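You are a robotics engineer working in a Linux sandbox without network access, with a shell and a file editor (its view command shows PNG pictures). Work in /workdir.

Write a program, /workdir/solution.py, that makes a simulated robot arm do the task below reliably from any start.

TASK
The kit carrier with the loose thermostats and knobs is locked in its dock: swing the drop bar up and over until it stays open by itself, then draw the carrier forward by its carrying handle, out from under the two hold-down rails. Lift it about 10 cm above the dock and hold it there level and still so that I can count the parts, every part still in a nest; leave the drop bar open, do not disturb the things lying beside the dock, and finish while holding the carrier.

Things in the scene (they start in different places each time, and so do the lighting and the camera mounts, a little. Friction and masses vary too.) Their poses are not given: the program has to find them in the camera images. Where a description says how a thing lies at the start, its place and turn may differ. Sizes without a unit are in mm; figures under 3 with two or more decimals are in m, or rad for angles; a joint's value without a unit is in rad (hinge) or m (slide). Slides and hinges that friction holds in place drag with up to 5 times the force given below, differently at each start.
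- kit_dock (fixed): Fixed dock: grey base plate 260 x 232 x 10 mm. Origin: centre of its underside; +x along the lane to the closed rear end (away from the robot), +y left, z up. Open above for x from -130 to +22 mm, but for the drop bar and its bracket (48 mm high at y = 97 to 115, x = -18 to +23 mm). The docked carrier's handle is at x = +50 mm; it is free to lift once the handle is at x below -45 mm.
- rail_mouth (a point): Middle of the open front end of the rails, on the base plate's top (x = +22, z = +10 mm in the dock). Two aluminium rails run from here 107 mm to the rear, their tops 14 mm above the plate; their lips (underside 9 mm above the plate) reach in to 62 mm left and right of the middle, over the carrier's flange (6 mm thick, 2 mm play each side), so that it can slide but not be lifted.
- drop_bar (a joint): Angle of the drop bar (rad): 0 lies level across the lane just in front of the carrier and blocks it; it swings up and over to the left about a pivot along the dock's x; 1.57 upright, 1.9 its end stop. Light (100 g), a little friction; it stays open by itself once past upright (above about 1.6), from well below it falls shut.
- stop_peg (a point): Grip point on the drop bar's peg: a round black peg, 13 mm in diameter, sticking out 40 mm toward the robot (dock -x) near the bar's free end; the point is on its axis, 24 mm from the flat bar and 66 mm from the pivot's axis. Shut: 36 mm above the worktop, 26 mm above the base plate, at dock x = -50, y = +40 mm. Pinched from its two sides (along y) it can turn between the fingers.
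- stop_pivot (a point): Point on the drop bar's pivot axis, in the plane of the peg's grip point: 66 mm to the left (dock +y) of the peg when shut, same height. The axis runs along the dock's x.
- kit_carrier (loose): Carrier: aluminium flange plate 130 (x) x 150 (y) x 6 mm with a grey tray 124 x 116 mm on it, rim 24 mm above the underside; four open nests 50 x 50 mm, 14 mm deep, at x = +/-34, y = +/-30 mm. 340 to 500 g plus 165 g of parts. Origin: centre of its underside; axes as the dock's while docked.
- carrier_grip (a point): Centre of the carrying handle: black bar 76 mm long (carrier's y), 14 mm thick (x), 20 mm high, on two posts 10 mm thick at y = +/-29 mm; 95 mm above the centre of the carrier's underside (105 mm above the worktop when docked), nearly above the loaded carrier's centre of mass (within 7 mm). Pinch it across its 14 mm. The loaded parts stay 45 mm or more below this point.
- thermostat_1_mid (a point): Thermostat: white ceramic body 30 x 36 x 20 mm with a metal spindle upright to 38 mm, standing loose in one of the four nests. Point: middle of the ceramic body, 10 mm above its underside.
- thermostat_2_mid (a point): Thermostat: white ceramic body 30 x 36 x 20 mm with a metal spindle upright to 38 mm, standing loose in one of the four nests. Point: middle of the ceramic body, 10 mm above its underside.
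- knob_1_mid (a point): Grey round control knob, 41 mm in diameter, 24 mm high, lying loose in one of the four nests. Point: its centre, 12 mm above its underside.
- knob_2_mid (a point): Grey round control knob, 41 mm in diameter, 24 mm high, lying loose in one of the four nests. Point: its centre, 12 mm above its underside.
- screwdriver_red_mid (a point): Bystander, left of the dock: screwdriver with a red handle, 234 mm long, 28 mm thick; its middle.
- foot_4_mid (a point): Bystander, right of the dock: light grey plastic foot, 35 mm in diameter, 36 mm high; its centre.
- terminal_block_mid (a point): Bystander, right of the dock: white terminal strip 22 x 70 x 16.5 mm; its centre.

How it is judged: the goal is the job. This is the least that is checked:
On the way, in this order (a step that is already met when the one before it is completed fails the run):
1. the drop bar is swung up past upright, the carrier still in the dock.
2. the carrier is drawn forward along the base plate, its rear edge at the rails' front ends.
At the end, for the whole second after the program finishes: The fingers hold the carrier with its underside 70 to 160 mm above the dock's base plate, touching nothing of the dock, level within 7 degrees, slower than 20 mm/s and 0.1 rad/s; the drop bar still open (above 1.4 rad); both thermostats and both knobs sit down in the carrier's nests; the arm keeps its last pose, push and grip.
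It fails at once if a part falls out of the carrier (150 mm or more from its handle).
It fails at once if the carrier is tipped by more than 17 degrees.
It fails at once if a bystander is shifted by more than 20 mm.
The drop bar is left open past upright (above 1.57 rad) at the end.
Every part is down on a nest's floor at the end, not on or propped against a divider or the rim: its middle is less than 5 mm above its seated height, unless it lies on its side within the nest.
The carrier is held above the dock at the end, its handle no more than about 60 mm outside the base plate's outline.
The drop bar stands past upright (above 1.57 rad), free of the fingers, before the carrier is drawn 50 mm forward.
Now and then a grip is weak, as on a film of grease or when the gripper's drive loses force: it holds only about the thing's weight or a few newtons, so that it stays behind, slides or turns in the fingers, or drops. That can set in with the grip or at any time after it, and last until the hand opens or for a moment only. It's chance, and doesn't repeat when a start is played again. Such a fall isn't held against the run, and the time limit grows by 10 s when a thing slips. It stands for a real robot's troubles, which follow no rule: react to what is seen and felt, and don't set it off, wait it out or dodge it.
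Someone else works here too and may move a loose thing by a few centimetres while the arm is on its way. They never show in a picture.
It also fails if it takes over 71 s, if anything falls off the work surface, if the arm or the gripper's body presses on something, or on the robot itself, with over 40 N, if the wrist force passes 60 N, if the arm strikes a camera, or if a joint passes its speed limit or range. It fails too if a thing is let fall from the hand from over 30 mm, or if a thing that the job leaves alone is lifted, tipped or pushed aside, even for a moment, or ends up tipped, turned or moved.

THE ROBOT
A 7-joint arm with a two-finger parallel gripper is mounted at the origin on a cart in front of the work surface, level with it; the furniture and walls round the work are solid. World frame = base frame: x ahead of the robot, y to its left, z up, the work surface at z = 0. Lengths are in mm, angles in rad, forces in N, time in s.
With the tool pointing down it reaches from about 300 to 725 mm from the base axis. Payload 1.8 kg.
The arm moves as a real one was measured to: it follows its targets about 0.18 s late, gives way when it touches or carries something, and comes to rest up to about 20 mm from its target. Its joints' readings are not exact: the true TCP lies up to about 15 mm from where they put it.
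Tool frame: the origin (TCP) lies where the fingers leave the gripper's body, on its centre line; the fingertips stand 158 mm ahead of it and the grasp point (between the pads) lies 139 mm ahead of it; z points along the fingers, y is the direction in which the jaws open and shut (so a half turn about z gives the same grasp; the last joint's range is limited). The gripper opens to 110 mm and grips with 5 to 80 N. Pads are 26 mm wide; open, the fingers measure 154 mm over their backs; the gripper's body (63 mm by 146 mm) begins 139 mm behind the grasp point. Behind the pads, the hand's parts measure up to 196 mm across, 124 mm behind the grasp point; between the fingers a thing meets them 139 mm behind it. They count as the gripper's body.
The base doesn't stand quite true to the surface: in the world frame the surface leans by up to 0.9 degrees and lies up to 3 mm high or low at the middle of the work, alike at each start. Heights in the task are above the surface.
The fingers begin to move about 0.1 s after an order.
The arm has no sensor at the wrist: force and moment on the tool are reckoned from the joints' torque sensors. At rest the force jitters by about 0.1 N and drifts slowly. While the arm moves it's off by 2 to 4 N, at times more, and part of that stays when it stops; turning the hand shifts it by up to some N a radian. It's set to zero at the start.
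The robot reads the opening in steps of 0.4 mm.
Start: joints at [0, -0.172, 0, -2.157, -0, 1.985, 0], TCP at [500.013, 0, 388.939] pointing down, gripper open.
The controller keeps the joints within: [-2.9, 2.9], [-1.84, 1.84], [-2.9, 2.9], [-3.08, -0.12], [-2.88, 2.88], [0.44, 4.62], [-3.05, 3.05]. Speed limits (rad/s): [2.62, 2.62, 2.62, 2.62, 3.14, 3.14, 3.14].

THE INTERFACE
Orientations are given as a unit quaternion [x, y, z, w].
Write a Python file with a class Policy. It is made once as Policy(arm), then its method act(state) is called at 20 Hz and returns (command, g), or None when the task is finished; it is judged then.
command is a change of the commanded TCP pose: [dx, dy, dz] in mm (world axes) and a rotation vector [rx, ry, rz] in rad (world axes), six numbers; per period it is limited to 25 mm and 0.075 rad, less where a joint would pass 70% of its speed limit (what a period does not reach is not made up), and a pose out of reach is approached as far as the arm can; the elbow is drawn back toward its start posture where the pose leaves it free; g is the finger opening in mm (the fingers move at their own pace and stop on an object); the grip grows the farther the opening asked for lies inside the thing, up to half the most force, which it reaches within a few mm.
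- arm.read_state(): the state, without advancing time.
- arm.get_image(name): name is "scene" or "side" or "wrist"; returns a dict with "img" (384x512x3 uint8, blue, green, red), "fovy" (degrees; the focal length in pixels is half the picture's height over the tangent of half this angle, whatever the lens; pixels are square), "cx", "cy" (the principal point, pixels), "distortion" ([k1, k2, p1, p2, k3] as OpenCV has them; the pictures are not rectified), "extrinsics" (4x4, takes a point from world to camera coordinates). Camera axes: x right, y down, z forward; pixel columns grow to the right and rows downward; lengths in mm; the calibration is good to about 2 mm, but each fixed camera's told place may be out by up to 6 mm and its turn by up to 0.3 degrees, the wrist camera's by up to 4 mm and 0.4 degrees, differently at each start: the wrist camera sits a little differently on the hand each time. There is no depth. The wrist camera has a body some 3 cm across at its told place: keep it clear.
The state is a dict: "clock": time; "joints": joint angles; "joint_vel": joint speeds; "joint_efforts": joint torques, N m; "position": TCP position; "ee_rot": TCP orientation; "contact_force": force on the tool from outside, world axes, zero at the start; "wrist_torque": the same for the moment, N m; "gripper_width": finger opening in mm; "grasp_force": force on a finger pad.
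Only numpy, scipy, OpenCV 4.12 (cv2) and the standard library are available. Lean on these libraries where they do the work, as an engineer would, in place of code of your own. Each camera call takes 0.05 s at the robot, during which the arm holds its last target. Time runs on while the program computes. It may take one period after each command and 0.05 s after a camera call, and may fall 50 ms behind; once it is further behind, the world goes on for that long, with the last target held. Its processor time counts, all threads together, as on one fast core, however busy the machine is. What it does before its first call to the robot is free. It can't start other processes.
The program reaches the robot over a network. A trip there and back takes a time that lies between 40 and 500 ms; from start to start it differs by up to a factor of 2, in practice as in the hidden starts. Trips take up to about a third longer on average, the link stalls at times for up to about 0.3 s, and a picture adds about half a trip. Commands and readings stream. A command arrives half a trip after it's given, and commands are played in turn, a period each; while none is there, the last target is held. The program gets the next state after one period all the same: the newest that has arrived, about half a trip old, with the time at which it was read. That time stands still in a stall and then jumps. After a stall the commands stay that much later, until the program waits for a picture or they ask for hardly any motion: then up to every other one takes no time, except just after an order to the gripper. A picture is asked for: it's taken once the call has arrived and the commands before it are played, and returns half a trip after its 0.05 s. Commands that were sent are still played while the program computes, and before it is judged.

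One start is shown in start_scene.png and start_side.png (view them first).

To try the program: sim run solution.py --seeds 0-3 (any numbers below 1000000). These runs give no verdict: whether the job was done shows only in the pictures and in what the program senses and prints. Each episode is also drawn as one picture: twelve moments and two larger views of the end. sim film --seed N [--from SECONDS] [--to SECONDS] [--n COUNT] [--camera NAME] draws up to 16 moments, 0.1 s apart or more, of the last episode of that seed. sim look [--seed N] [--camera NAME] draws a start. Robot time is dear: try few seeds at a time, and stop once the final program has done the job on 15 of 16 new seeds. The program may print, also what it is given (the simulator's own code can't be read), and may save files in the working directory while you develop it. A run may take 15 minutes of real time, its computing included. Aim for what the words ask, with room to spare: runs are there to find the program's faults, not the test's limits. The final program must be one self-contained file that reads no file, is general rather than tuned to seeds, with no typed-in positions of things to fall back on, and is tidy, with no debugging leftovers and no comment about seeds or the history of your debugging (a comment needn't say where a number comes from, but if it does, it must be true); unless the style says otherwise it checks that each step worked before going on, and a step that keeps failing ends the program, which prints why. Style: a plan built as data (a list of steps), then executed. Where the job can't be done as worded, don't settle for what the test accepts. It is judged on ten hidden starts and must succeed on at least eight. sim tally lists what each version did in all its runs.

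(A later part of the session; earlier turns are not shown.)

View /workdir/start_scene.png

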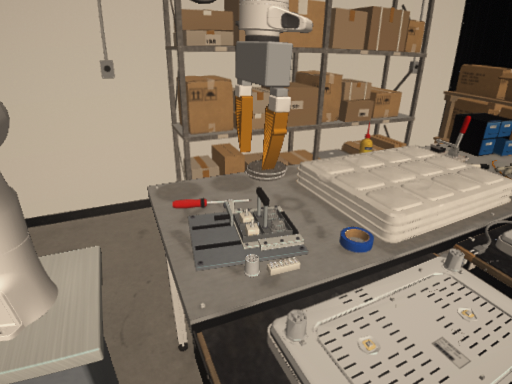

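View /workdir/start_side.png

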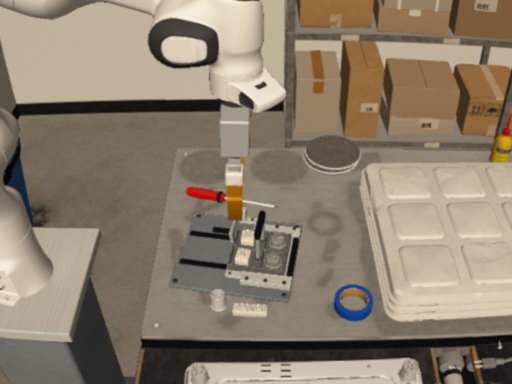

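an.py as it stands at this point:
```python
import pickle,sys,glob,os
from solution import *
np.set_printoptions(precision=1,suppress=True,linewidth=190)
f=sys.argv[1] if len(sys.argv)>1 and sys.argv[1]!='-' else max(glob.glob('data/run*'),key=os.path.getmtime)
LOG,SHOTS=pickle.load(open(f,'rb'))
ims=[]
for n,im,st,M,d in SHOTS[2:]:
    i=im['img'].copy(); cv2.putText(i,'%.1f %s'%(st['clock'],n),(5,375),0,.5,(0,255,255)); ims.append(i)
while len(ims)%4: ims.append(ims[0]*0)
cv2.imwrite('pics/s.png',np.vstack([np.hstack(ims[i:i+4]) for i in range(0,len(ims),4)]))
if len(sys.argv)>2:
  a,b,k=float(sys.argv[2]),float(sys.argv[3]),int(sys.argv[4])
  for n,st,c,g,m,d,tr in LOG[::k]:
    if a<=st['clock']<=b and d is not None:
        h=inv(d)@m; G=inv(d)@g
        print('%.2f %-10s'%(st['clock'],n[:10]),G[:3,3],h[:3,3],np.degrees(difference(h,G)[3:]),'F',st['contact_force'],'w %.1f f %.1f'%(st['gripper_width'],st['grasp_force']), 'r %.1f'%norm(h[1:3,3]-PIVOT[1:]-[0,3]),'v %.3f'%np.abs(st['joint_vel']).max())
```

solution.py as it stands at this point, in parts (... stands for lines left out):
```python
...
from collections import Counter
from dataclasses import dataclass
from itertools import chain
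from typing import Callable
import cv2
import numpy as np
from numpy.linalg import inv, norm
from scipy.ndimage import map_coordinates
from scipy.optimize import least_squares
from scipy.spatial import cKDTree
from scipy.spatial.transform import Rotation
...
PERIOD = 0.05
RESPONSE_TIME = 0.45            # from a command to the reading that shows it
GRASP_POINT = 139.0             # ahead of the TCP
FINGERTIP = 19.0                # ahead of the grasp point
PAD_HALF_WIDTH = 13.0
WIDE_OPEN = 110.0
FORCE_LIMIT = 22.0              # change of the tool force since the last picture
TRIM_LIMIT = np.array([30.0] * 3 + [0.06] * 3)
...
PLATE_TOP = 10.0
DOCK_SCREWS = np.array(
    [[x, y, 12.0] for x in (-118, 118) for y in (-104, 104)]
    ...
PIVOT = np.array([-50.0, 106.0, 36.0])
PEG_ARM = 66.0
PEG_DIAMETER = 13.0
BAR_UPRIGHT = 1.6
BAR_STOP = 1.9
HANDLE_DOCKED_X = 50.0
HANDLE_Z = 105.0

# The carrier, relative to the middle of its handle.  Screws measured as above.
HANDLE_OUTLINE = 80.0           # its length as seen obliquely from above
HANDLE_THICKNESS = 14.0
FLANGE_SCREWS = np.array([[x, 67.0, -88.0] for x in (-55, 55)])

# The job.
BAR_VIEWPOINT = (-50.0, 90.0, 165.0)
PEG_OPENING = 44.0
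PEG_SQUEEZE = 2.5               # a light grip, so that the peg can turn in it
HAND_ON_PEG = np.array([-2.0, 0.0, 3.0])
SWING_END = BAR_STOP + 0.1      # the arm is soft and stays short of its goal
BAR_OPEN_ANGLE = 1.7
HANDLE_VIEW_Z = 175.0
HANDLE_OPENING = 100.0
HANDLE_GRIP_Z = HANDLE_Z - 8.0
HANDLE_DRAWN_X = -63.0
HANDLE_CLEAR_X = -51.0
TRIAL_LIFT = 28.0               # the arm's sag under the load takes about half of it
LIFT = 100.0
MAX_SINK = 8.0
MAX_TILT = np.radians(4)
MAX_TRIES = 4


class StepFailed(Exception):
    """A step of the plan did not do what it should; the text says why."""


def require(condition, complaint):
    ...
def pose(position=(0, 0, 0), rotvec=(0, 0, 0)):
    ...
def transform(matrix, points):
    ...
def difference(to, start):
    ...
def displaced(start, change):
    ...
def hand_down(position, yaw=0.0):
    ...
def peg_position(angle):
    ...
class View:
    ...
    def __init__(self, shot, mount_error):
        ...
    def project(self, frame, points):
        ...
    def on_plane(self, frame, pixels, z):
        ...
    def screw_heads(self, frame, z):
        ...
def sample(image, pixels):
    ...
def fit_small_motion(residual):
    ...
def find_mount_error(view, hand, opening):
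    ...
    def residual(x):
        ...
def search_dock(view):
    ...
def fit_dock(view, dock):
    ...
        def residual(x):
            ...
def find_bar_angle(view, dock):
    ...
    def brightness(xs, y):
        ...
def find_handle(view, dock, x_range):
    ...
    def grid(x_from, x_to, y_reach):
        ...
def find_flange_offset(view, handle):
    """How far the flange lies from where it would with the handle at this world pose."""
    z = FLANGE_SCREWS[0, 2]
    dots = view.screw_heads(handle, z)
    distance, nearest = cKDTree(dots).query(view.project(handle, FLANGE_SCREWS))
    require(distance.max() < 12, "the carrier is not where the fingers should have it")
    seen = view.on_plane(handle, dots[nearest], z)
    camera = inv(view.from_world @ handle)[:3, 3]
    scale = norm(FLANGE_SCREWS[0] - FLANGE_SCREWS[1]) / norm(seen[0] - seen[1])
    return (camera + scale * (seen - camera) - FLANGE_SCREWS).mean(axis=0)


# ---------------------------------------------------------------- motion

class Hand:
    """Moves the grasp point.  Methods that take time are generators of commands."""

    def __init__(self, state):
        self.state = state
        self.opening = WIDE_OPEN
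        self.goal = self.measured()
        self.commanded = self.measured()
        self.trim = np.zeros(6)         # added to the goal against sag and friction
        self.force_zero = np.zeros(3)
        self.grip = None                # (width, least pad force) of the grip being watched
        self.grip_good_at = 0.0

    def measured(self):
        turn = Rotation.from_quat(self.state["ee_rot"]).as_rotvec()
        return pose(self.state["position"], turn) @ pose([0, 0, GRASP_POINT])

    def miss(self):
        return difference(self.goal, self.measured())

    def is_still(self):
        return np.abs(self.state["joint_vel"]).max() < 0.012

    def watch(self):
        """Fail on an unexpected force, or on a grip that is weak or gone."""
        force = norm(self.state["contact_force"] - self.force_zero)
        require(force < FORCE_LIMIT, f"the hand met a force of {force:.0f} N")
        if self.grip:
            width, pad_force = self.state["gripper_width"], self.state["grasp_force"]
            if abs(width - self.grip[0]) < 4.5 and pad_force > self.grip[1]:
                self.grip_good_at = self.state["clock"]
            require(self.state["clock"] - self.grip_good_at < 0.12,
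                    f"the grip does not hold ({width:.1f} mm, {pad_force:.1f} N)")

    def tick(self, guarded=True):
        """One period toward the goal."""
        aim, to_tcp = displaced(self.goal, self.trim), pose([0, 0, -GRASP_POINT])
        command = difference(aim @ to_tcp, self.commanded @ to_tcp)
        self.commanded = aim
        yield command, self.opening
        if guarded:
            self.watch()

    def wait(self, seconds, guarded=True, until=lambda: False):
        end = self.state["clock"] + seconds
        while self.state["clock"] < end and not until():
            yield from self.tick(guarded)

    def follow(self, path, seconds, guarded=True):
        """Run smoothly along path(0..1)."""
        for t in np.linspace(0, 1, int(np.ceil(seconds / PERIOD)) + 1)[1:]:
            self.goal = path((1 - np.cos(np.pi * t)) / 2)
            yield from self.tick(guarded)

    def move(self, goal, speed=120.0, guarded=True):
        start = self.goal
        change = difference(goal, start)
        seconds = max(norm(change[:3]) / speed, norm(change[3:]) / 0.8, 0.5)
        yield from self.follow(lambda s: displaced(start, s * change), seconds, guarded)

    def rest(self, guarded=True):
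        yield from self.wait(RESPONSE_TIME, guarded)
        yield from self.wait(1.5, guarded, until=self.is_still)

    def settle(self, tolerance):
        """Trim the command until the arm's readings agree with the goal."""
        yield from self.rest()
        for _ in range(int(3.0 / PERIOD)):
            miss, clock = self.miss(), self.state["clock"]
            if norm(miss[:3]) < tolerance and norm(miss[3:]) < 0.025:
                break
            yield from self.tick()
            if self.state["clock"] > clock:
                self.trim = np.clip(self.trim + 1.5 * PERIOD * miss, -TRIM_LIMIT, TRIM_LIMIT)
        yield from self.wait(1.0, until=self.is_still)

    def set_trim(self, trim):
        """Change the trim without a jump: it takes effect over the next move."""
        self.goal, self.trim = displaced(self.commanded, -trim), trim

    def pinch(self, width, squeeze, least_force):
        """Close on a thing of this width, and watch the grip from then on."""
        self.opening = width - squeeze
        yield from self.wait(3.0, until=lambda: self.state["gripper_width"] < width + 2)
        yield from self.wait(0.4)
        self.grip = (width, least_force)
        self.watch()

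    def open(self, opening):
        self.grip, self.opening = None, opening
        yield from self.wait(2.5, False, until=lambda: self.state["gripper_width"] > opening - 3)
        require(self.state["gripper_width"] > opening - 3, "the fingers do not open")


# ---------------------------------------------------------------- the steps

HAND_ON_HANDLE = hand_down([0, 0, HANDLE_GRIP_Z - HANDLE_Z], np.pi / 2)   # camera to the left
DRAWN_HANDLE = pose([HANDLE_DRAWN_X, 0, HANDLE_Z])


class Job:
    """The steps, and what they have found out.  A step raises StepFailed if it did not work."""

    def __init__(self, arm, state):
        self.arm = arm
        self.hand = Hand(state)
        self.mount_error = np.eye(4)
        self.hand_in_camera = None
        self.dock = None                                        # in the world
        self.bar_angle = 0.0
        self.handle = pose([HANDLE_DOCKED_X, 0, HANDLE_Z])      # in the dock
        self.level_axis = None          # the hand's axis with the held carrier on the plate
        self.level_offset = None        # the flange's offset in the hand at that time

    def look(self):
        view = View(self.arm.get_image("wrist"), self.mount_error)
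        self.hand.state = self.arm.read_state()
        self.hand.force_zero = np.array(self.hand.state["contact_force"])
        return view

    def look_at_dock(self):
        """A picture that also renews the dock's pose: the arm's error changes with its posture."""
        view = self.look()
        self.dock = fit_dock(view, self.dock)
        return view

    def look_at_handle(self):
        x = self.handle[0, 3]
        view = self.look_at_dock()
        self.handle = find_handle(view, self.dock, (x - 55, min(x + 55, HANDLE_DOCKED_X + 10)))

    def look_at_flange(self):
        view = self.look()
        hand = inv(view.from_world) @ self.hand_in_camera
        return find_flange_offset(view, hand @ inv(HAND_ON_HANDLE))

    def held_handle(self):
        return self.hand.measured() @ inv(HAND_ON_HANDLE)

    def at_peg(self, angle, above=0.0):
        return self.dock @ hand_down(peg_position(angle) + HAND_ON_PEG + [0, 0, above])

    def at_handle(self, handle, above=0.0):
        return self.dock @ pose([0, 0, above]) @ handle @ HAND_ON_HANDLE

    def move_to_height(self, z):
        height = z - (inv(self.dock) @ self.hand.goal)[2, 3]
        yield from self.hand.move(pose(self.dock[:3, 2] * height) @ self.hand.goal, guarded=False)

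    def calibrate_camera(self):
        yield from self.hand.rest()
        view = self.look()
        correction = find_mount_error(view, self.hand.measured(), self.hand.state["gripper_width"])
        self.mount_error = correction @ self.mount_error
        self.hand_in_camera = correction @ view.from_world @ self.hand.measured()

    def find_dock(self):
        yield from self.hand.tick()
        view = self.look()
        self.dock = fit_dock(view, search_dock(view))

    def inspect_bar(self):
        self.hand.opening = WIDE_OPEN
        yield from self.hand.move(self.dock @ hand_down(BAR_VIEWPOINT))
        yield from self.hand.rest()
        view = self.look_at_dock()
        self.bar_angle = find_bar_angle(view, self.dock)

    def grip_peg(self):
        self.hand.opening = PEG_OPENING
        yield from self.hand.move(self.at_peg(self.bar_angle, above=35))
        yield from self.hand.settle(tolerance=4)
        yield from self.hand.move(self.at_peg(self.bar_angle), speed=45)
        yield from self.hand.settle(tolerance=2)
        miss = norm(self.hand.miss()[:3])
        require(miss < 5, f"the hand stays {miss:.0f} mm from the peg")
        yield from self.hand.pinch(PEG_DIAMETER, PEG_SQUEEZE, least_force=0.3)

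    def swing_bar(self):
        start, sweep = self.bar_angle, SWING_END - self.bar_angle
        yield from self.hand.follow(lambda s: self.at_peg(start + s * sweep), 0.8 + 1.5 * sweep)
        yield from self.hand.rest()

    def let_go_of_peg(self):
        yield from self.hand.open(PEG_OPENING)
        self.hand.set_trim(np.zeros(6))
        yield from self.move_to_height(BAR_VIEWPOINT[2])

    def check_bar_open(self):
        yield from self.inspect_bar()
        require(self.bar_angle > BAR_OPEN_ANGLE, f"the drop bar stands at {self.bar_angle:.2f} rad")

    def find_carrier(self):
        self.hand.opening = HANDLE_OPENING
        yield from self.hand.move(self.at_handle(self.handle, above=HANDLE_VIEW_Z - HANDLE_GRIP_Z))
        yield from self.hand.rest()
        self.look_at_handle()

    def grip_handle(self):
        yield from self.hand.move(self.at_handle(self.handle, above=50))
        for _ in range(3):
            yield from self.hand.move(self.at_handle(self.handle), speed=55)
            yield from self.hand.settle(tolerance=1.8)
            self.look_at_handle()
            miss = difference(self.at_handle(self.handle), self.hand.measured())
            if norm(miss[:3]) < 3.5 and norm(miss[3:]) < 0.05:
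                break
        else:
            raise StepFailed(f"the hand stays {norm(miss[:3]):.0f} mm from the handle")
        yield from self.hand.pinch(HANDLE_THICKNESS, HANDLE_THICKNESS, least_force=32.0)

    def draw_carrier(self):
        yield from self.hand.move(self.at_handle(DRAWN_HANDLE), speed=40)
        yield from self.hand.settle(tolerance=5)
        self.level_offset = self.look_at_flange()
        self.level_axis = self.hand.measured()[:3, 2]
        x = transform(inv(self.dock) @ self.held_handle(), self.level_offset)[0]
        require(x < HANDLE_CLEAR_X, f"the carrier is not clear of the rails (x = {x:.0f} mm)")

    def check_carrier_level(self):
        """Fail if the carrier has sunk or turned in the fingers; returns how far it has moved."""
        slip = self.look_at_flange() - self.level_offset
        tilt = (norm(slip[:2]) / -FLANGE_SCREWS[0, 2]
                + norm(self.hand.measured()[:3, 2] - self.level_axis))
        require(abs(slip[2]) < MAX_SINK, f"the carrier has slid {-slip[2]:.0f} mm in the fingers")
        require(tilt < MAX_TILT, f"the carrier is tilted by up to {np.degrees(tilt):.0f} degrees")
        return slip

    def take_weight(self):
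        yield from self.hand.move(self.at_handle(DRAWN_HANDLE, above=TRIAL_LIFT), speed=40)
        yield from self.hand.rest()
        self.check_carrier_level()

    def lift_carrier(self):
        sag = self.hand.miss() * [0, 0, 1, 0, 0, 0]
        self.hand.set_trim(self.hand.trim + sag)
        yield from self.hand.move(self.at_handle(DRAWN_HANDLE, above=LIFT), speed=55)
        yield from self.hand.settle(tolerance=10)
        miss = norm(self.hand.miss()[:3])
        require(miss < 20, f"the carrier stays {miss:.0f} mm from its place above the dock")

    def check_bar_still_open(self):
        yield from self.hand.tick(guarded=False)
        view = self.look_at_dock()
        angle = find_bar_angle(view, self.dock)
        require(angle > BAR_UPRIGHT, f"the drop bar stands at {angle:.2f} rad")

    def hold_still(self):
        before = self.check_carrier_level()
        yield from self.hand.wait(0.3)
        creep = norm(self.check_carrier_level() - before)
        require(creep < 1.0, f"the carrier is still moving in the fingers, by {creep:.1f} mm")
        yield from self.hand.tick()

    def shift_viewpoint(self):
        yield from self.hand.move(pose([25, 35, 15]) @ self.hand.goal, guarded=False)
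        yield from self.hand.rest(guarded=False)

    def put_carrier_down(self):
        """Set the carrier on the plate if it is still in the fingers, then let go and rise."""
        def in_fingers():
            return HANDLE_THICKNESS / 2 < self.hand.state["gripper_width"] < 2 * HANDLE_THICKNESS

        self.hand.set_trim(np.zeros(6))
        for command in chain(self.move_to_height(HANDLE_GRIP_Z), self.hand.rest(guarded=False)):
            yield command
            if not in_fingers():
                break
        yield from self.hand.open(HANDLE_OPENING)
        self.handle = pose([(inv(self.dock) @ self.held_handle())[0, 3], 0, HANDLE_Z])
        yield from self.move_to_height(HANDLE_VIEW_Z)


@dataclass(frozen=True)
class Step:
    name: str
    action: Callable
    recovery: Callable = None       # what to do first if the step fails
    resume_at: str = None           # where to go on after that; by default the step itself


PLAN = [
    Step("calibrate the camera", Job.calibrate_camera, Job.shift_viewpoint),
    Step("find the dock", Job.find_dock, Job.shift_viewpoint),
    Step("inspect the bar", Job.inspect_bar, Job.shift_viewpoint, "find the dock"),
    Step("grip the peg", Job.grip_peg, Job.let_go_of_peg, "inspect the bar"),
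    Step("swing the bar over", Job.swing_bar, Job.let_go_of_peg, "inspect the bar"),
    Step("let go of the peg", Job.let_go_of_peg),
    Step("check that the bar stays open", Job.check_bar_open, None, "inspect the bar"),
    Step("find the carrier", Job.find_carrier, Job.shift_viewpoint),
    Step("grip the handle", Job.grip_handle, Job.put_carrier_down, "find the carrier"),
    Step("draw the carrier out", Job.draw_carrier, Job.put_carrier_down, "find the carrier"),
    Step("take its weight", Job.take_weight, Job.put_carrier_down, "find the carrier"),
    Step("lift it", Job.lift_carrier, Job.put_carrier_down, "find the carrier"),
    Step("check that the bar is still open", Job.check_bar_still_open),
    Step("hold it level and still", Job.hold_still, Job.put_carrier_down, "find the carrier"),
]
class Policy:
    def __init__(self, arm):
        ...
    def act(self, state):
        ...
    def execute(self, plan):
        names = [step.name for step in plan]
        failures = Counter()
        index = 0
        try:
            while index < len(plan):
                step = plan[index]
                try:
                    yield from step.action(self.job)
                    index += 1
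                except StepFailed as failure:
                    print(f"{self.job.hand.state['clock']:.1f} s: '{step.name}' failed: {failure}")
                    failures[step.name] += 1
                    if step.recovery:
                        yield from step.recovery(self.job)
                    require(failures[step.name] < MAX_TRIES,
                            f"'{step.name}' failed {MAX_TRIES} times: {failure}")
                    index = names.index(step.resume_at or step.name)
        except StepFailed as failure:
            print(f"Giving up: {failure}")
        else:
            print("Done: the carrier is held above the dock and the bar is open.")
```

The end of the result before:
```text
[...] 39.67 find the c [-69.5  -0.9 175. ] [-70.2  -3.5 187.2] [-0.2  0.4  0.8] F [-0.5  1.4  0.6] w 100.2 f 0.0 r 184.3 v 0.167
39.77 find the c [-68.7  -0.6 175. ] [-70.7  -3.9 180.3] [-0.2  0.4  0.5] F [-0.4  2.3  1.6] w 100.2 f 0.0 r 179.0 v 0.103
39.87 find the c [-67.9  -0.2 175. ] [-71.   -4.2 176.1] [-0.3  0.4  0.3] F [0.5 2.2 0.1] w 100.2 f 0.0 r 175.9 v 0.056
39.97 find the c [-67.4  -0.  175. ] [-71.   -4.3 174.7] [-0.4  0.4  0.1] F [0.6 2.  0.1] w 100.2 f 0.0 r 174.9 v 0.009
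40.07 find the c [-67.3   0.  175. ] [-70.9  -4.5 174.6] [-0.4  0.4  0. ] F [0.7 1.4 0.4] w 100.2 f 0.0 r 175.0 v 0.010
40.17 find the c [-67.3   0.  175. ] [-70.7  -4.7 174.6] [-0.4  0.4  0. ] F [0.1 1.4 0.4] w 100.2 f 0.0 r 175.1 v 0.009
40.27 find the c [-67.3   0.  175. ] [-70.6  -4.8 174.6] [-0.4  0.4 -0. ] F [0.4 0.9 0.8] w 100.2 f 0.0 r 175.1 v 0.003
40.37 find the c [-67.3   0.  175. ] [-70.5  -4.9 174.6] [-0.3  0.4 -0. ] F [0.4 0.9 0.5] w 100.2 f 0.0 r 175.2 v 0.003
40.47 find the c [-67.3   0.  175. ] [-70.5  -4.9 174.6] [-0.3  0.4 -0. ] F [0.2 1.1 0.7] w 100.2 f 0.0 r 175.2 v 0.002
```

```bash
cd /workdir; python3 - <<'E'
s=open('solution.py').read()
def rep(a,b):
    global s
    assert s.count(a)==1,a
    s=s.replace(a,b)
rep('''for x in (-55, 55)])
''','''for x in (-55, 55)])
NESTS = {"front left": (-34, 30), "rear left": (34, 30),
         "front right": (-34, -30), "rear right": (34, -30)}
NESTS_SEEN_WHEN_HELD = ("front left", "rear left")
PART_TOP_Z = -65.0
''')
rep('''# ---------------------------------------------------------------- motion
''','''def picture_nests(view, handle):
    """Top views of the nests, 1 mm a pixel, with the handle at this world pose."""
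    x, y = np.mgrid[-27:28, -27:28]
    patch = np.stack([x, y, np.full(x.shape, PART_TOP_Z)], axis=-1)
    return {name: sample(view.brightness, view.project(handle, patch + [*centre, 0]))
            for name, centre in NESTS.items()}


def nest_likeness(before, now):
    """Correlation of two pictures of a nest; the part may have slid or turned a little."""
    middle = (before.shape[0] // 2,) * 2
    scores = []
    for degrees in range(-20, 21, 5):
        turned = cv2.warpAffine(before, cv2.getRotationMatrix2D(middle, degrees, 1), before.shape)
        scores.append(cv2.matchTemplate(now, turned[9:-9, 9:-9], cv2.TM_CCOEFF_NORMED).max())
    return max(scores)


# ---------------------------------------------------------------- motion
''')
rep('''        self.handle = find_handle(view, self.dock, (x - 55, min(x + 55, HANDLE_DOCKED_X + 10)))
''','''        self.handle = find_handle(view, self.dock, (x - 55, min(x + 55, HANDLE_DOCKED_X + 10)))
        return view
''')
rep('''            self.look_at_handle()
            miss''','''            view = self.look_at_handle()
            miss''')
rep('''mm from the handle")
''','''mm from the handle")
        self.nests = picture_nests(view, self.dock @ self.handle)
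        self.nests_at_first = self.nests_at_first or self.nests
''')
rep('''at that time
''','''at that time
        self.nests = None               # pictures from just before the latest grip
        self.nests_at_first = None
''')
rep('''    def look_at_flange(self):
        view = self.look()
        hand = inv(view.from_world) @ self.hand_in_camera
        return find_flange_offset(view, hand @ inv(HAND_ON_HANDLE))

    def held_handle(self):
        return self.hand.measured() @ inv(HAND_ON_HANDLE)
''','''    def look_at_held_carrier(self):
        """A picture, and the world pose that the handle should have in it."""
        view = self.look()
        return view, inv(view.from_world) @ self.hand_in_camera @ inv(HAND_ON_HANDLE)
''')
rep('''        yield from self.hand.move(self.at_handle(DRAWN_HANDLE), speed=40)
''','''        if self.handle[0, 3] > HANDLE_DRAWN_X:
            self.handle = DRAWN_HANDLE
        yield from self.hand.move(self.at_handle(self.handle), speed=40)
''')
rep('''        self.level_offset = self.look_at_flange()
''','''        view, handle = self.look_at_held_carrier()
        self.level_offset = find_flange_offset(view, handle)
''')
rep("inv(self.dock) @ self.held_handle(), self.level_offset","inv(self.dock) @ handle, self.level_offset")
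rep("self.look_at_flange() - self.level_offset","find_flange_offset(*self.look_at_held_carrier()) - self.level_offset")
rep("self.at_handle(DRAWN_HANDLE, above=TRIAL_LIFT)","self.at_handle(self.handle, above=TRIAL_LIFT)")
rep("(inv(self.dock) @ self.held_handle())[0, 3]","(inv(self.dock) @ self.hand.measured())[0, 3]")
rep('''    def hold_still(self):''','''    def check_parts(self):
        yield from self.hand.tick(guarded=False)
        held = picture_nests(*self.look_at_held_carrier())
        nests = self.nests | {name: held[name] for name in NESTS_SEEN_WHEN_HELD}
        upset = [name for name in NESTS
                 if nest_likeness(self.nests_at_first[name], nests[name]) < MIN_NEST_LIKENESS]
        require(not upset, f"the part is missing or upset in these nests: {', '.join(upset)}")

    def hold_still(self):''')
rep("MAX_TRIES = 4","MIN_NEST_LIKENESS = 0.6\nMAX_TRIES = 4")
rep('''    Step("hold it level''','''    Step("check that the parts are in their nests", Job.check_parts),
    Step("hold it level''')
rep("Done: the carrier is held above the dock and the bar is open.","Done: the carrier is held above the dock with its parts; the bar is open.")
open('solution.py','w').write(s)
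E
cat > t5.py <<'E'
import pickle,glob
from solution import *
rows=[]
for f in sorted(glob.glob('data/run*')):
    LOG,SHOTS=pickle.load(open(f,'rb')); first=None; print(f)
    for n,im,st,M,d in SHOTS:
        if n=='grip the handle':
            v=View(im,M); d=fit_dock(v,d); x=(inv(d)@Hand(st).measured())[0,3]; h=find_handle(v,d,(x-20,x+20)); N=picture_nests(v,d@h); first=first or N
        elif n.startswith('hold') and im is SHOTS[-1][1]:
            N=picture_nests(View(im,M),Hand(st).measured()@inv(HAND_ON_HANDLE))
        else: continue
        print('  ',n,[round(float(nest_likeness(first[k],N[k])),2) for k in NESTS]); rows.append(np.vstack(list(N.values())))
cv2.imwrite('pics/n.png',cv2.resize(((np.hstack(rows)-3.5)*120).clip(0,255).astype(np.uint8),None,fx=2,fy=2))
E
python3 t5.py
```

View /workdir/pics/n.png

```text
data/run_214123352.pkl
   grip the handle [1.0, 1.0, 1.0, 1.0]
   hold it level and still [0.99, 0.97, 0.29, 0.72]
data/run_214267235.pkl
   grip the handle [1.0, 1.0, 1.0, 1.0]
   hold it level and still [0.97, 0.88, 0.28, 0.51]
data/run_214267863.pkl
   grip the handle [1.0, 1.0, 1.0, 1.0]
   hold it level and still [0.97, 0.89, 0.21, 0.6]
data/run_214267885.pkl
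   grip the handle [1.0, 1.0, 1.0, 1.0]
   hold it level and still [0.98, 0.96, 0.2, 0.43]
data/run_214392381.pkl
   grip the handle [1.0, 1.0, 1.0, 1.0]
   grip the handle [0.45, 0.62, 0.7, 0.69]
   hold it level and still [0.43, 0.62, 0.27, 0.44]
data/run_214434023.pkl
   grip the handle [1.0, 1.0, 1.0, 1.0]
   grip the handle [0.91, 0.87, 0.97, 0.95]
   grip the handle [0.94, 0.89, 0.99, 0.92]
   hold it level and still [0.86, 0.81, 0.32, 0.48]
```

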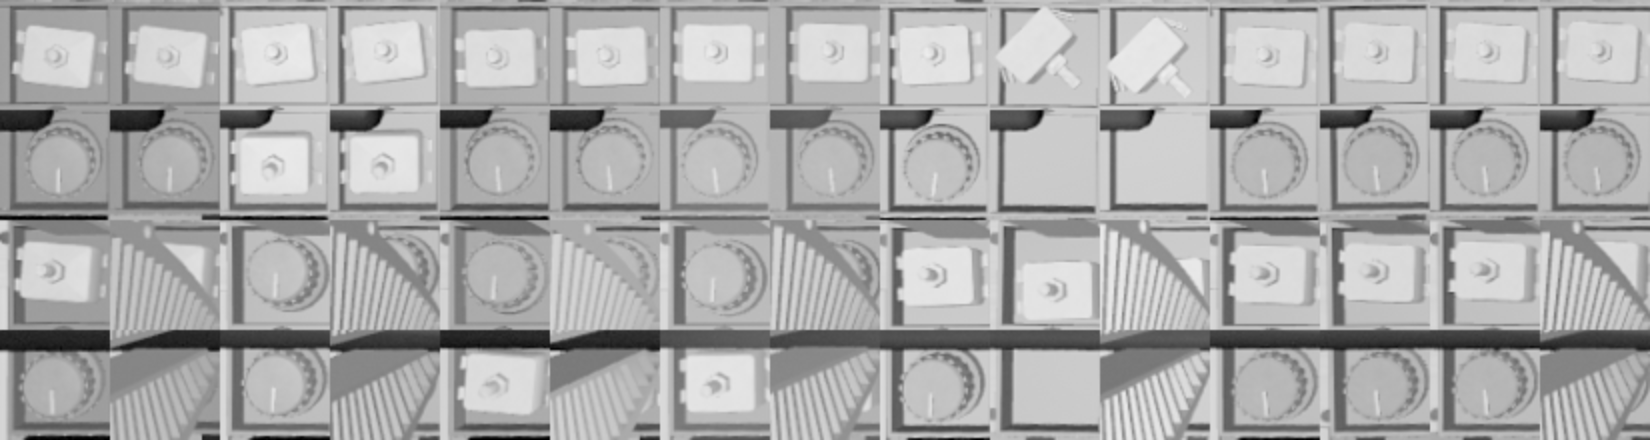

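```bash
cd /workdir; sed -i 's/turned\[9:-9, 9:-9\]/turned[12:-12, 12:-12]/' solution.py; python3 t5.py;  sed -i 's/cv2.matchTemplate(now, turned/cv2.matchTemplate(now[6:-3, 3:-3], turned/' solution.py; python3 t5.py
```

```text
data/run_214123352.pkl
   grip the handle [1.0, 1.0, 1.0, 1.0]
   hold it level and still [0.99, 0.95, 0.33, 0.64]
data/run_214267235.pkl
   grip the handle [1.0, 1.0, 1.0, 1.0]
   hold it level and still [0.96, 0.97, 0.25, 0.46]
data/run_214267863.pkl
   grip the handle [1.0, 1.0, 1.0, 1.0]
   hold it level and still [0.96, 0.91, 0.2, 0.49]
data/run_214267885.pkl
   grip the handle [1.0, 1.0, 1.0, 1.0]
   hold it level and still [0.94, 0.96, 0.35, 0.3]
data/run_214392381.pkl
   grip the handle [1.0, 1.0, 1.0, 1.0]
   grip the handle [0.46, 0.49, 0.93, 0.6]
   hold it level and still [0.39, 0.47, 0.38, 0.44]
data/run_214434023.pkl
   grip the handle [1.0, 1.0, 1.0, 1.0]
   grip the handle [0.89, 0.88, 0.92, 0.92]
   grip the handle [0.92, 0.93, 0.97, 0.95]
   hold it level and still [0.82, 0.91, 0.28, 0.47]
data/run_214123352.pkl
   grip the handle [1.0, 1.0, 1.0, 1.0]
   hold it level and still [0.99, 0.95, 0.33, 0.6]
data/run_214267235.pkl
   grip the handle [1.0, 1.0, 1.0, 1.0]
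   hold it level and still [0.96, 0.97, 0.25, 0.45]
data/run_214267863.pkl
   grip the handle [1.0, 1.0, 1.0, 1.0]
   hold it level and still [0.96, 0.91, 0.2, 0.49]
data/run_214267885.pkl
   grip the handle [1.0, 1.0, 1.0, 1.0]
   hold it level and still [0.94, 0.96, 0.32, 0.3]
data/run_214392381.pkl
   grip the handle [1.0, 1.0, 1.0, 1.0]
   grip the handle [0.37, 0.49, 0.93, 0.6]
   hold it level and still [0.34, 0.47, 0.32, 0.43]
data/run_214434023.pkl
   grip the handle [1.0, 1.0, 1.0, 1.0]
   grip the handle [0.89, 0.88, 0.92, 0.92]
   grip the handle [0.92, 0.93, 0.97, 0.95]
   hold it level and still [0.82, 0.91, 0.28, 0.45]
```

```bash
cd /workdir; sed -i 's/now\[6:-3, 3:-3\]/now/; s/MIN_NEST_LIKENESS = 0.6/MIN_NEST_LIKENESS = 0.7/' solution.py
cat > sabC.py <<'E'
S={}
def SAB(p,st,c):
    j=p.job; t=st['clock']
    if j.dock is None: return c
    h=(inv(j.dock)@j.hand.measured())[:3,3]
    if CUR[0].startswith('swing') and h[2]>56: S.setdefault('peg',t)
    if t-S.get('peg',-9)<0.25: return c[0],max(c[1],22.)
    return c
E
cat solution.py hooks.py sabC.py > devC.py; sim run devC.py --seeds 21 | grep -v fit_dock | cut -c1-150; python3 an.py - 11.5 24 4 | cut -c1-150
```

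View /workdir/pics/s.png

```text
seed 21: ran (42.57 s, 0.36 s of it while the program computed)
  peaks (forces smoothed over 0.04 s; joint_speed as a share of its limit): {'wrist_N': 13.07, 'joint_speed': 0.45}
  printed:
    0.7 calibrate the camera | err [-0.   -0.01 -0.   -0.    0.   -0.  ] trim [0. 0. 0. 0. 0. 0.] F [-0.01 -0.04 -0.03] w 110.0 f 0.0
    0.9 find the dock | err [ 0. -0.  0. -0. -0.  0.] trim [0. 0. 0. 0. 0. 0.] F [ 0.08 -0.09 -0.08] w 110.0 f 0.0
         find_bar_angle 0.0 (0.00s)
    6.1 inspect the bar | err [-4.35 -6.52 -0.99 -0.76  0.19  0.7 ] trim [0. 0. 0. 0. 0. 0.] F [1.05 0.82 0.84] w 110.0 f 0.0
    10.3 grip the peg | err [ 2.    0.7   1.06 -0.28 -0.38  0.07] trim [ 1.37  1.95  0.04  0.6  -0.25  0.62] F [ 2.94  2.25 -0.98] w 10.6 f 9.5
    12.2 s: 'swing the bar over' failed: the grip does not hold (21.5 mm, 2.1 N)
         find_bar_angle 0.0 (0.00s)
    14.4 inspect the bar | err [ 2.84 -3.3  -2.22  0.02 -1.31  1.12] trim [0. 0. 0. 0. 0. 0.] F [ 3.03 -0.82  1.1 ] w 110.0 f 0.0
    18.6 grip the peg | err [ 4.19  5.86  1.77  0.23 -0.99  0.08] trim [ 1.77  1.01 -0.01  0.75 -0.1   0.41] F [ 2.62  3.03 -1.09] w 10.6 f 4.7
    22.9 swing the bar over | err [  0.63 -13.54 -12.11   0.11  -0.23   1.05] trim [ 1.77  1.01 -0.01  0.75 -0.1   0.41] F [ 1.96 -3.48 -5.26] w 10.6 
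    23.9 let go of the peg | err [  6.74  -0.99 -42.55  -0.28  -0.72   0.97] trim [0. 0. 0. 0. 0. 0.] F [ 0.54  1.24 -0.77] w 43.8 f 0.0
         find_bar_angle 1.78 (0.00s)
    25.1 check that the bar stays open | err [ 5.73  3.36 -2.93 -0.44 -0.25 -0.75] trim [0. 0. 0. 0. 0. 0.] F [ 2.31  0.67 -0.48] w 110.0 f 0.0
         find_handle [ 49.5   1.  105. ] [0. 0. 0.] (0.13s)
    27.8 find the carrier | err [ 2.94  0.35 -5.55  0.   -0.84 -0.66] trim [0. 0. 0. 0. 0. 0.] F [-1.47  0.21 -0.57] w 100.2 f 0.0
         find_handle [ 49.5   0.5 105. ] [0. 0. 0.] (0.12s)
    31.7 grip the handle | err [ 0.73 -0.09  0.37 -0.22  0.15 -0.26] trim [ 1.41  0.72  0.06  0.35 -0.42  0.38] F [-1.49  1.53  0.34] w 11.7 f 40.0
         find_flange_offset [-0.35  1.05 -1.19] (0.00s)
    36.4 draw the carrier out | err [ 0.15  2.03  1.88  0.27 -0.03  0.03] trim [-7.37  0.77 -2.12  0.12 -0.5  -0.92] F [0.78 1.8  4.55] w 11.7 f 40.0
         find_flange_offset [-0.08  1.42 -1.03] (0.01s)
    37.8 take its weight | err [ -3.01   2.39 -16.33   0.28  -0.17   0.15] trim [-7.37  0.77 -2.12  0.12 -0.5  -0.92] F [-1.75  0.52 -5.13] w 11.7 f 4
    39.9 lift it | err [-5.41 -0.32 -2.44  0.04 -0.31  0.14] trim [-7.37  0.77 14.2   0.12 -0.5  -0.92] F [-0.51  1.79 -6.23] w 11.7 f 40.0
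         find_bar_angle 1.78 (0.00s)
    40.2 check that the bar is still open | err [-5.43 -0.31 -2.44  0.04 -0.31  0.14] trim [-7.37  0.77 14.2   0.12 -0.5  -0.92] F [-0.5   1.62 -6.2 ]
    40.4 check that the parts are in their nests | err [-5.44 -0.31 -2.44  0.04 -0.31  0.14] trim [-7.37  0.77 14.2   0.12 -0.5  -0.92] F [-0.44  1.54
         find_flange_offset [-0.07  1.46 -0.92] (0.01s)
         find_flange_offset [-0.07  1.46 -0.87] (0.00s)
    41.2 hold it level and still | err [-5.45 -0.28 -2.44  0.05 -0.31  0.14] trim [-7.37  0.77 14.2   0.12 -0.5  -0.92] F [-0.44  1.56 -6.02] w 11.7 f
    Done: the carrier is held above the dock with its parts; the bar is open.
    /workdir/data/run_214551567.pkl
seed 21 drawn, picture: /workdir/pics/film_9_21.png
1 run
11.62 swing the  [-52.   51.5  76.2] [-49.9  41.7  47. ] [-0.1 -0.6  0.2] F [ 1.1  0.  -3. ] w 10.6 f 9.5 r 64.7 v 0.079
11.82 swing the  [-52.   57.9  84.2] [-49.7  43.   55.6] [-0.2 -0.6  0.3] F [ 1.1 -2.6 -2.2] w 10.6 f 9.5 r 65.2 v 0.138
12.02 swing the  [-52.   65.9  91.4] [-49.4  45.4  64.8] [-0.4 -0.6  0.4] F [ 1.1 -3.6 -2.2] w 10.6 f 9.6 r 65.8 v 0.146
12.22 swing the  [-52.   72.7  96. ] [-48.5  53.3  75.1] [-0.3 -0.8  0.9] F [ 1.2 -2.3 -0.8] w 21.5 f 2.1 r 63.9 v 0.161
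12.42 swing the  [-52.   72.7  96. ] [-47.6  54.   84.4] [-0.9 -0.4  1. ] F [-0.9 -3.8 -0.2] w 12.5 f 2.5 r 69.0 v 0.145
12.62 swing the  [-51.2  74.9  97.1] [-47.3  67.1  92.8] [-0.6 -0.9  0.9] F [0.7 0.3 0.8] w 43.1 f 0.0 r 66.4 v 0.070
12.82 swing the  [-51.2  74.9 121.6] [-47.7  69.2  93.8] [-0.5 -1.   1. ] F [ 0.3 -0.6  0.4] w 43.8 f 0.4 r 66.0 v 0.001
13.02 swing the  [-51.2  74.9 154.9] [-47.1  69.7  95.8] [-0.5 -1.   1. ] F [ 0.9  0.2 -1.4] w 43.8 f 0.2 r 67.4 v 0.138
13.22 inspect th [-51.1  75.3 165. ] [-43.9  73.7 119.9] [-0.5 -1.   0.9] F [ 1.3  0.2 -0.9] w 43.8 f 0.0 r 87.1 v 0.420
13.42 inspect th [-50.6  82.4 165. ] [-42.3  75.9 154.8] [ 0.2 -1.4  1.1] F [3.1 1.6 0.7] w 43.8 f 0.0 r 119.6 v 0.203
13.62 inspect th [-50.   89.6 165. ] [-43.5  76.4 165. ] [ 0.7 -1.6  1.5] F [ 3.8 -1.2  0.5] w 102.8 f 0.0 r 129.4 v 0.026
13.82 inspect th [-50.  90. 165.] [-46.7  80.5 164.1] [ 0.5 -1.4  1.3] F [ 2.1 -2.4  0.6] w 110.0 f 0.0 r 127.7 v 0.106
14.02 inspect th [-50.  90. 165.] [-47.1  86.4 163.4] [ 0.4 -1.3  1.1] F [ 2.7 -1.1  0.5] w 110.0 f 0.0 r 125.9 v 0.059
14.22 grip the p [-50.2  89.4 164.2] [-46.6  87.3 162.6] [ 0.4 -1.3  1.1] F [ 3.4 -1.2  1.2] w 110.0 f 0.0 r 125.0 v 0.005
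14.62 grip the p [-50.5  80.9 148.6] [-46.6  87.3 162.7] [ 0.4 -1.3  1.1] F [ 3.  -0.8  1. ] w 110.0 f 0.0 r 125.1 v 0.001
14.82 grip the p [-51.1  64.9 119.4] [-46.8  86.6 160.8] [ 0.2 -1.2  1.1] F [2.8 0.3 2.3] w 51.0 f 0.0 r 123.3 v 0.040
15.02 grip the p [-51.7  48.9  90.2] [-48.9  75.9 144. ] [-0.6 -0.6  0.6] F [2.  1.  0.6] w 44.2 f 0.0 r 109.2 v 0.309
15.22 grip the p [-52.   40.4  74.7] [-50.1  60.  111.4] [-0.9 -0.4 -0.2] F [2.1 0.3 0.4] w 43.8 f 0.0 r 85.8 v 0.433
15.42 grip the p [-52.  40.  74.] [-51.8  44.1  82.6] [-1.1 -0.2 -0.6] F [ 2.4 -1.  -1. ] w 43.8 f 0.0 r 75.7 v 0.255
15.62 grip the p [-52.  40.  74.] [-53.1  37.5  72.3] [-1.3 -0.  -0.7] F [1.6 0.1 1.1] w 43.8 f 0.1 r 76.2 v 0.018
15.82 grip the p [-52.   40.   72.7] [-52.7  38.   72.5] [-1.2 -0.1 -0.7] F [1.9 0.3 2. ] w 43.8 f 0.0 r 75.8 v 0.004
16.02 grip the p [-52.   40.   63.2] [-52.6  38.   72.5] [-1.2 -0.1 -0.7] F [2.3 0.4 1.8] w 43.8 f 0.0 r 75.8 v 0.003
16.22 grip the p [-52.   40.   49.8] [-52.3  38.5  71.9] [-1.  -0.2 -0.7] F [2.8 0.6 2.4] w 43.8 f 0.0 r 75.1 v 0.075
16.42 grip the p [-52.   40.   40.3] [-52.8  38.4  63.6] [-0.9 -0.3 -0.6] F [2.6 1.  0.1] w 43.8 f 0.0 r 71.9 v 0.161
16.62 grip the p [-52.  40.  39.] [-53.7  38.1  49.3] [-0.9 -0.2 -0.6] F [ 0.2 -0.2 -0. ] w 43.8 f 0.0 r 68.7 v 0.134
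16.82 grip the p [-52.  40.  39.] [-54.1  38.   40. ] [-1.  -0.1 -0.5] F [0.9 0.8 1.5] w 43.8 f 0.0 r 68.0 v 0.045
17.02 grip the p [-52.  40.  39.] [-54.2  38.   39. ] [-1.1 -0.1 -0.5] F [1.4 1.2 1.6] w 43.8 f 0.0 r 68.0 v 0.003
17.22 grip the p [-52.  40.  39.] [-54.1  38.   39. ] [-1.  -0.1 -0.5] F [1.2 1.1 1.8] w 43.8 f 0.0 r 68.0 v 0.002
17.42 grip the p [-52.  40.  39.] [-53.6  38.3  39.2] [-1.  -0.2 -0.5] F [1.3 1.2 0.6] w 43.8 f 0.0 r 67.7 v 0.018
17.62 grip the p [-52.  40.  39.] [-51.8  38.4  39.5] [-0.8 -0.3 -0.3] F [1.7 1.5 0.4] w 43.8 f 0.0 r 67.6 v 0.035
17.82 grip the p [-52.  40.  39.] [-50.1  38.2  39.7] [-0.7 -0.4 -0.1] F [1.3 1.4 0.5] w 43.8 f 0.0 r 67.8 v 0.019
18.02 grip the p [-52.  40.  39.] [-49.7  38.1  39.8] [-0.6 -0.4 -0.1] F [ 1.1  1.4 -0. ] w 43.8 f 0.0 r 67.9 v 0.002
18.22 grip the p [-52.  40.  39.] [-49.2  45.1  40.5] [ 0.3 -0.8 -0. ] F [3.2 3.5 0.5] w 14.0 f 1.6 r 60.9 v 0.090
18.42 grip the p [-52.  40.  39.] [-49.4  46.7  40.7] [ 0.5 -0.9  0.1] F [ 2.6  3.1 -1.1] w 10.6 f 4.4 r 59.3 v 0.002
18.62 swing the  [-52.   40.   39.1] [-49.4  46.7  40.7] [ 0.5 -0.9  0.1] F [ 2.6  3.  -1.1] w 10.6 f 4.7 r 59.3 v 0.002
18.82 swing the  [-52.   40.   40.4] [-49.4  46.7  40.7] [ 0.5 -0.9  0.1] F [ 2.7  3.1 -1.1] w 10.6 f 4.7 r 59.3 v 0.003
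19.02 swing the  [-52.   40.2  43.5] [-49.4  46.7  40.7] [ 0.5 -0.9  0.1] F [ 2.7  3.1 -1.1] w 10.6 f 4.7 r 59.3 v 0.002
19.22 swing the  [-52.   40.7  48.3] [-49.4  46.7  40.7] [ 0.5 -0.9  0.1] F [ 2.7  3.1 -1.1] w 10.6 f 4.7 r 59.3 v 0.002
19.42 swing the  [-52.   41.8  54.5] [-49.3  46.8  40.7] [ 0.5 -0.9  0.1] F [ 2.3  2.6 -1.5] w 10.6 f 4.7 r 59.2 v 0.002
19.62 swing the  [-52.   44.1  61.9] [-49.2  46.9  40.9] [ 0.5 -0.9  0.1] F [ 1.7  1.3 -3. ] w 10.6 f 4.7 r 59.1 v 0.002
19.82 swing the  [-52.   47.7  70. ] [-49.1  47.8  43. ] [ 0.6 -1.   0.1] F [ 2.   2.3 -3.2] w 10.6 f 4.8 r 58.3 v 0.040
20.02 swing the  [-52.   52.9  78.2] [-48.8  51.1  49.9] [ 0.8 -1.1  0.3] F [ 1.7  3.  -4.4] w 10.6 f 5.3 r 55.9 v 0.096
20.22 swing the  [-52.   59.8  86.1] [-48.7  55.9  57.5] [ 0.9 -1.   0.5] F [ 1.3  3.5 -6.1] w 10.6 f 6.0 r 53.4 v 0.104
20.42 swing the  [-52.   68.1  93. ] [-48.5  60.9  63.8] [ 0.8 -0.9  0.7] F [ 1.4  2.  -7.8] w 10.6 f 6.9 r 51.5 v 0.106
20.62 swing the  [-52.   77.5  98.5] [-48.4  67.3  70.4] [ 0.9 -0.9  1.1] F [ 3.3  3.3 -9.7] w 10.6 f 7.7 r 49.8 v 0.100
20.82 swing the  [-52.   87.4 102.3] [-48.5  74.7  76.5] [ 1.1 -1.   1.4] F [  4.7   3.3 -11.8] w 10.6 f 9.2 r 48.9 v 0.103
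21.02 swing the  [-52.   97.3 104.4] [-48.4  80.5  80. ] [ 0.9 -0.9  1.4] F [  3.9   3.9 -10.9] w 10.6 f 9.5 r 48.3 v 0.131
21.22 swing the  [-52.  106.7 105. ] [-48.4  86.8  83. ] [ 0.7 -0.7  1.3] F [  5.4   0.9 -10.9] w 10.6 f 9.6 r 48.0 v 0.134
21.42 swing the  [-52.  115.  104.4] [-48.4  93.4  85.1] [ 0.5 -0.5  1.2] F [ 2.5 -0.6 -9.7] w 10.6 f 9.8 r 47.8 v 0.129
21.62 swing the  [-52.  121.9 103.1] [-48.4  99.8  86.5] [ 0.4 -0.4  1.1] F [ 2.6 -1.  -7.8] w 10.6 f 10.0 r 47.9 v 0.120
21.82 swing the  [-52.  127.2 101.5] [-48.3 105.9  87.3] [ 0.3 -0.3  1.1] F [ 1.3 -2.6 -7. ] w 10.6 f 10.1 r 48.3 v 0.103
22.02 swing the  [-52.  130.9 100.1] [-48.3 111.2  87.5] [ 0.2 -0.2  1. ] F [ 3.2 -2.7 -6.2] w 10.6 f 10.2 r 48.8 v 0.082
22.22 swing the  [-52.  133.   99.2] [-48.3 115.5  87.4] [ 0.2 -0.2  1. ] F [ 2.2 -3.2 -6.7] w 10.6 f 10.3 r 49.3 v 0.063
22.42 swing the  [-52.  133.5  99. ] [-48.3 118.6  87.1] [ 0.2 -0.2  1. ] F [ 1.9 -4.  -6.6] w 10.6 f 10.3 r 49.8 v 0.038
22.62 swing the  [-52.  133.5  99. ] [-48.2 120.1  86.9] [ 0.2 -0.2  1. ] F [ 1.7 -3.3 -5.7] w 10.6 f 10.3 r 49.9 v 0.014
22.82 swing the  [-52.  133.5  99. ] [-48.3 120.5  86.9] [ 0.2 -0.2  1.1] F [ 2.  -3.5 -5.2] w 10.6 f 10.3 r 50.0 v 0.001
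23.02 let go of  [-52.  133.5  99. ] [-48.3 120.5  86.9] [ 0.2 -0.2  1.1] F [ 1.9 -3.6 -5.3] w 10.6 f 10.3 r 50.0 v 0.002
23.22 let go of  [-52.  133.5  99. ] [-47.  127.   91.9] [ 0.7 -0.6  1.3] F [ 0.6 -0.9  1.2] w 40.8 f 0.0 r 56.9 v 0.102
23.42 let go of  [-50.5 134.9 115.5] [-47.  133.8  96.5] [ 0.4 -1.   1. ] F [2. 1. 0.] w 43.8 f 0.0 r 63.9 v 0.009
23.62 let go of  [-50.5 134.9 148.5] [-46.9 134.   97.7] [ 0.4 -1.   1. ] F [ 2.1  0.1 -0.7] w 43.8 f 0.0 r 65.0 v 0.118
23.82 let go of  [-50.5 134.9 165. ] [-45.1 135.4 114.5] [ 0.  -0.8  1. ] F [ 2.3  1.8 -1.5] w 43.8 f 0.2 r 81.1 v 0.372
```

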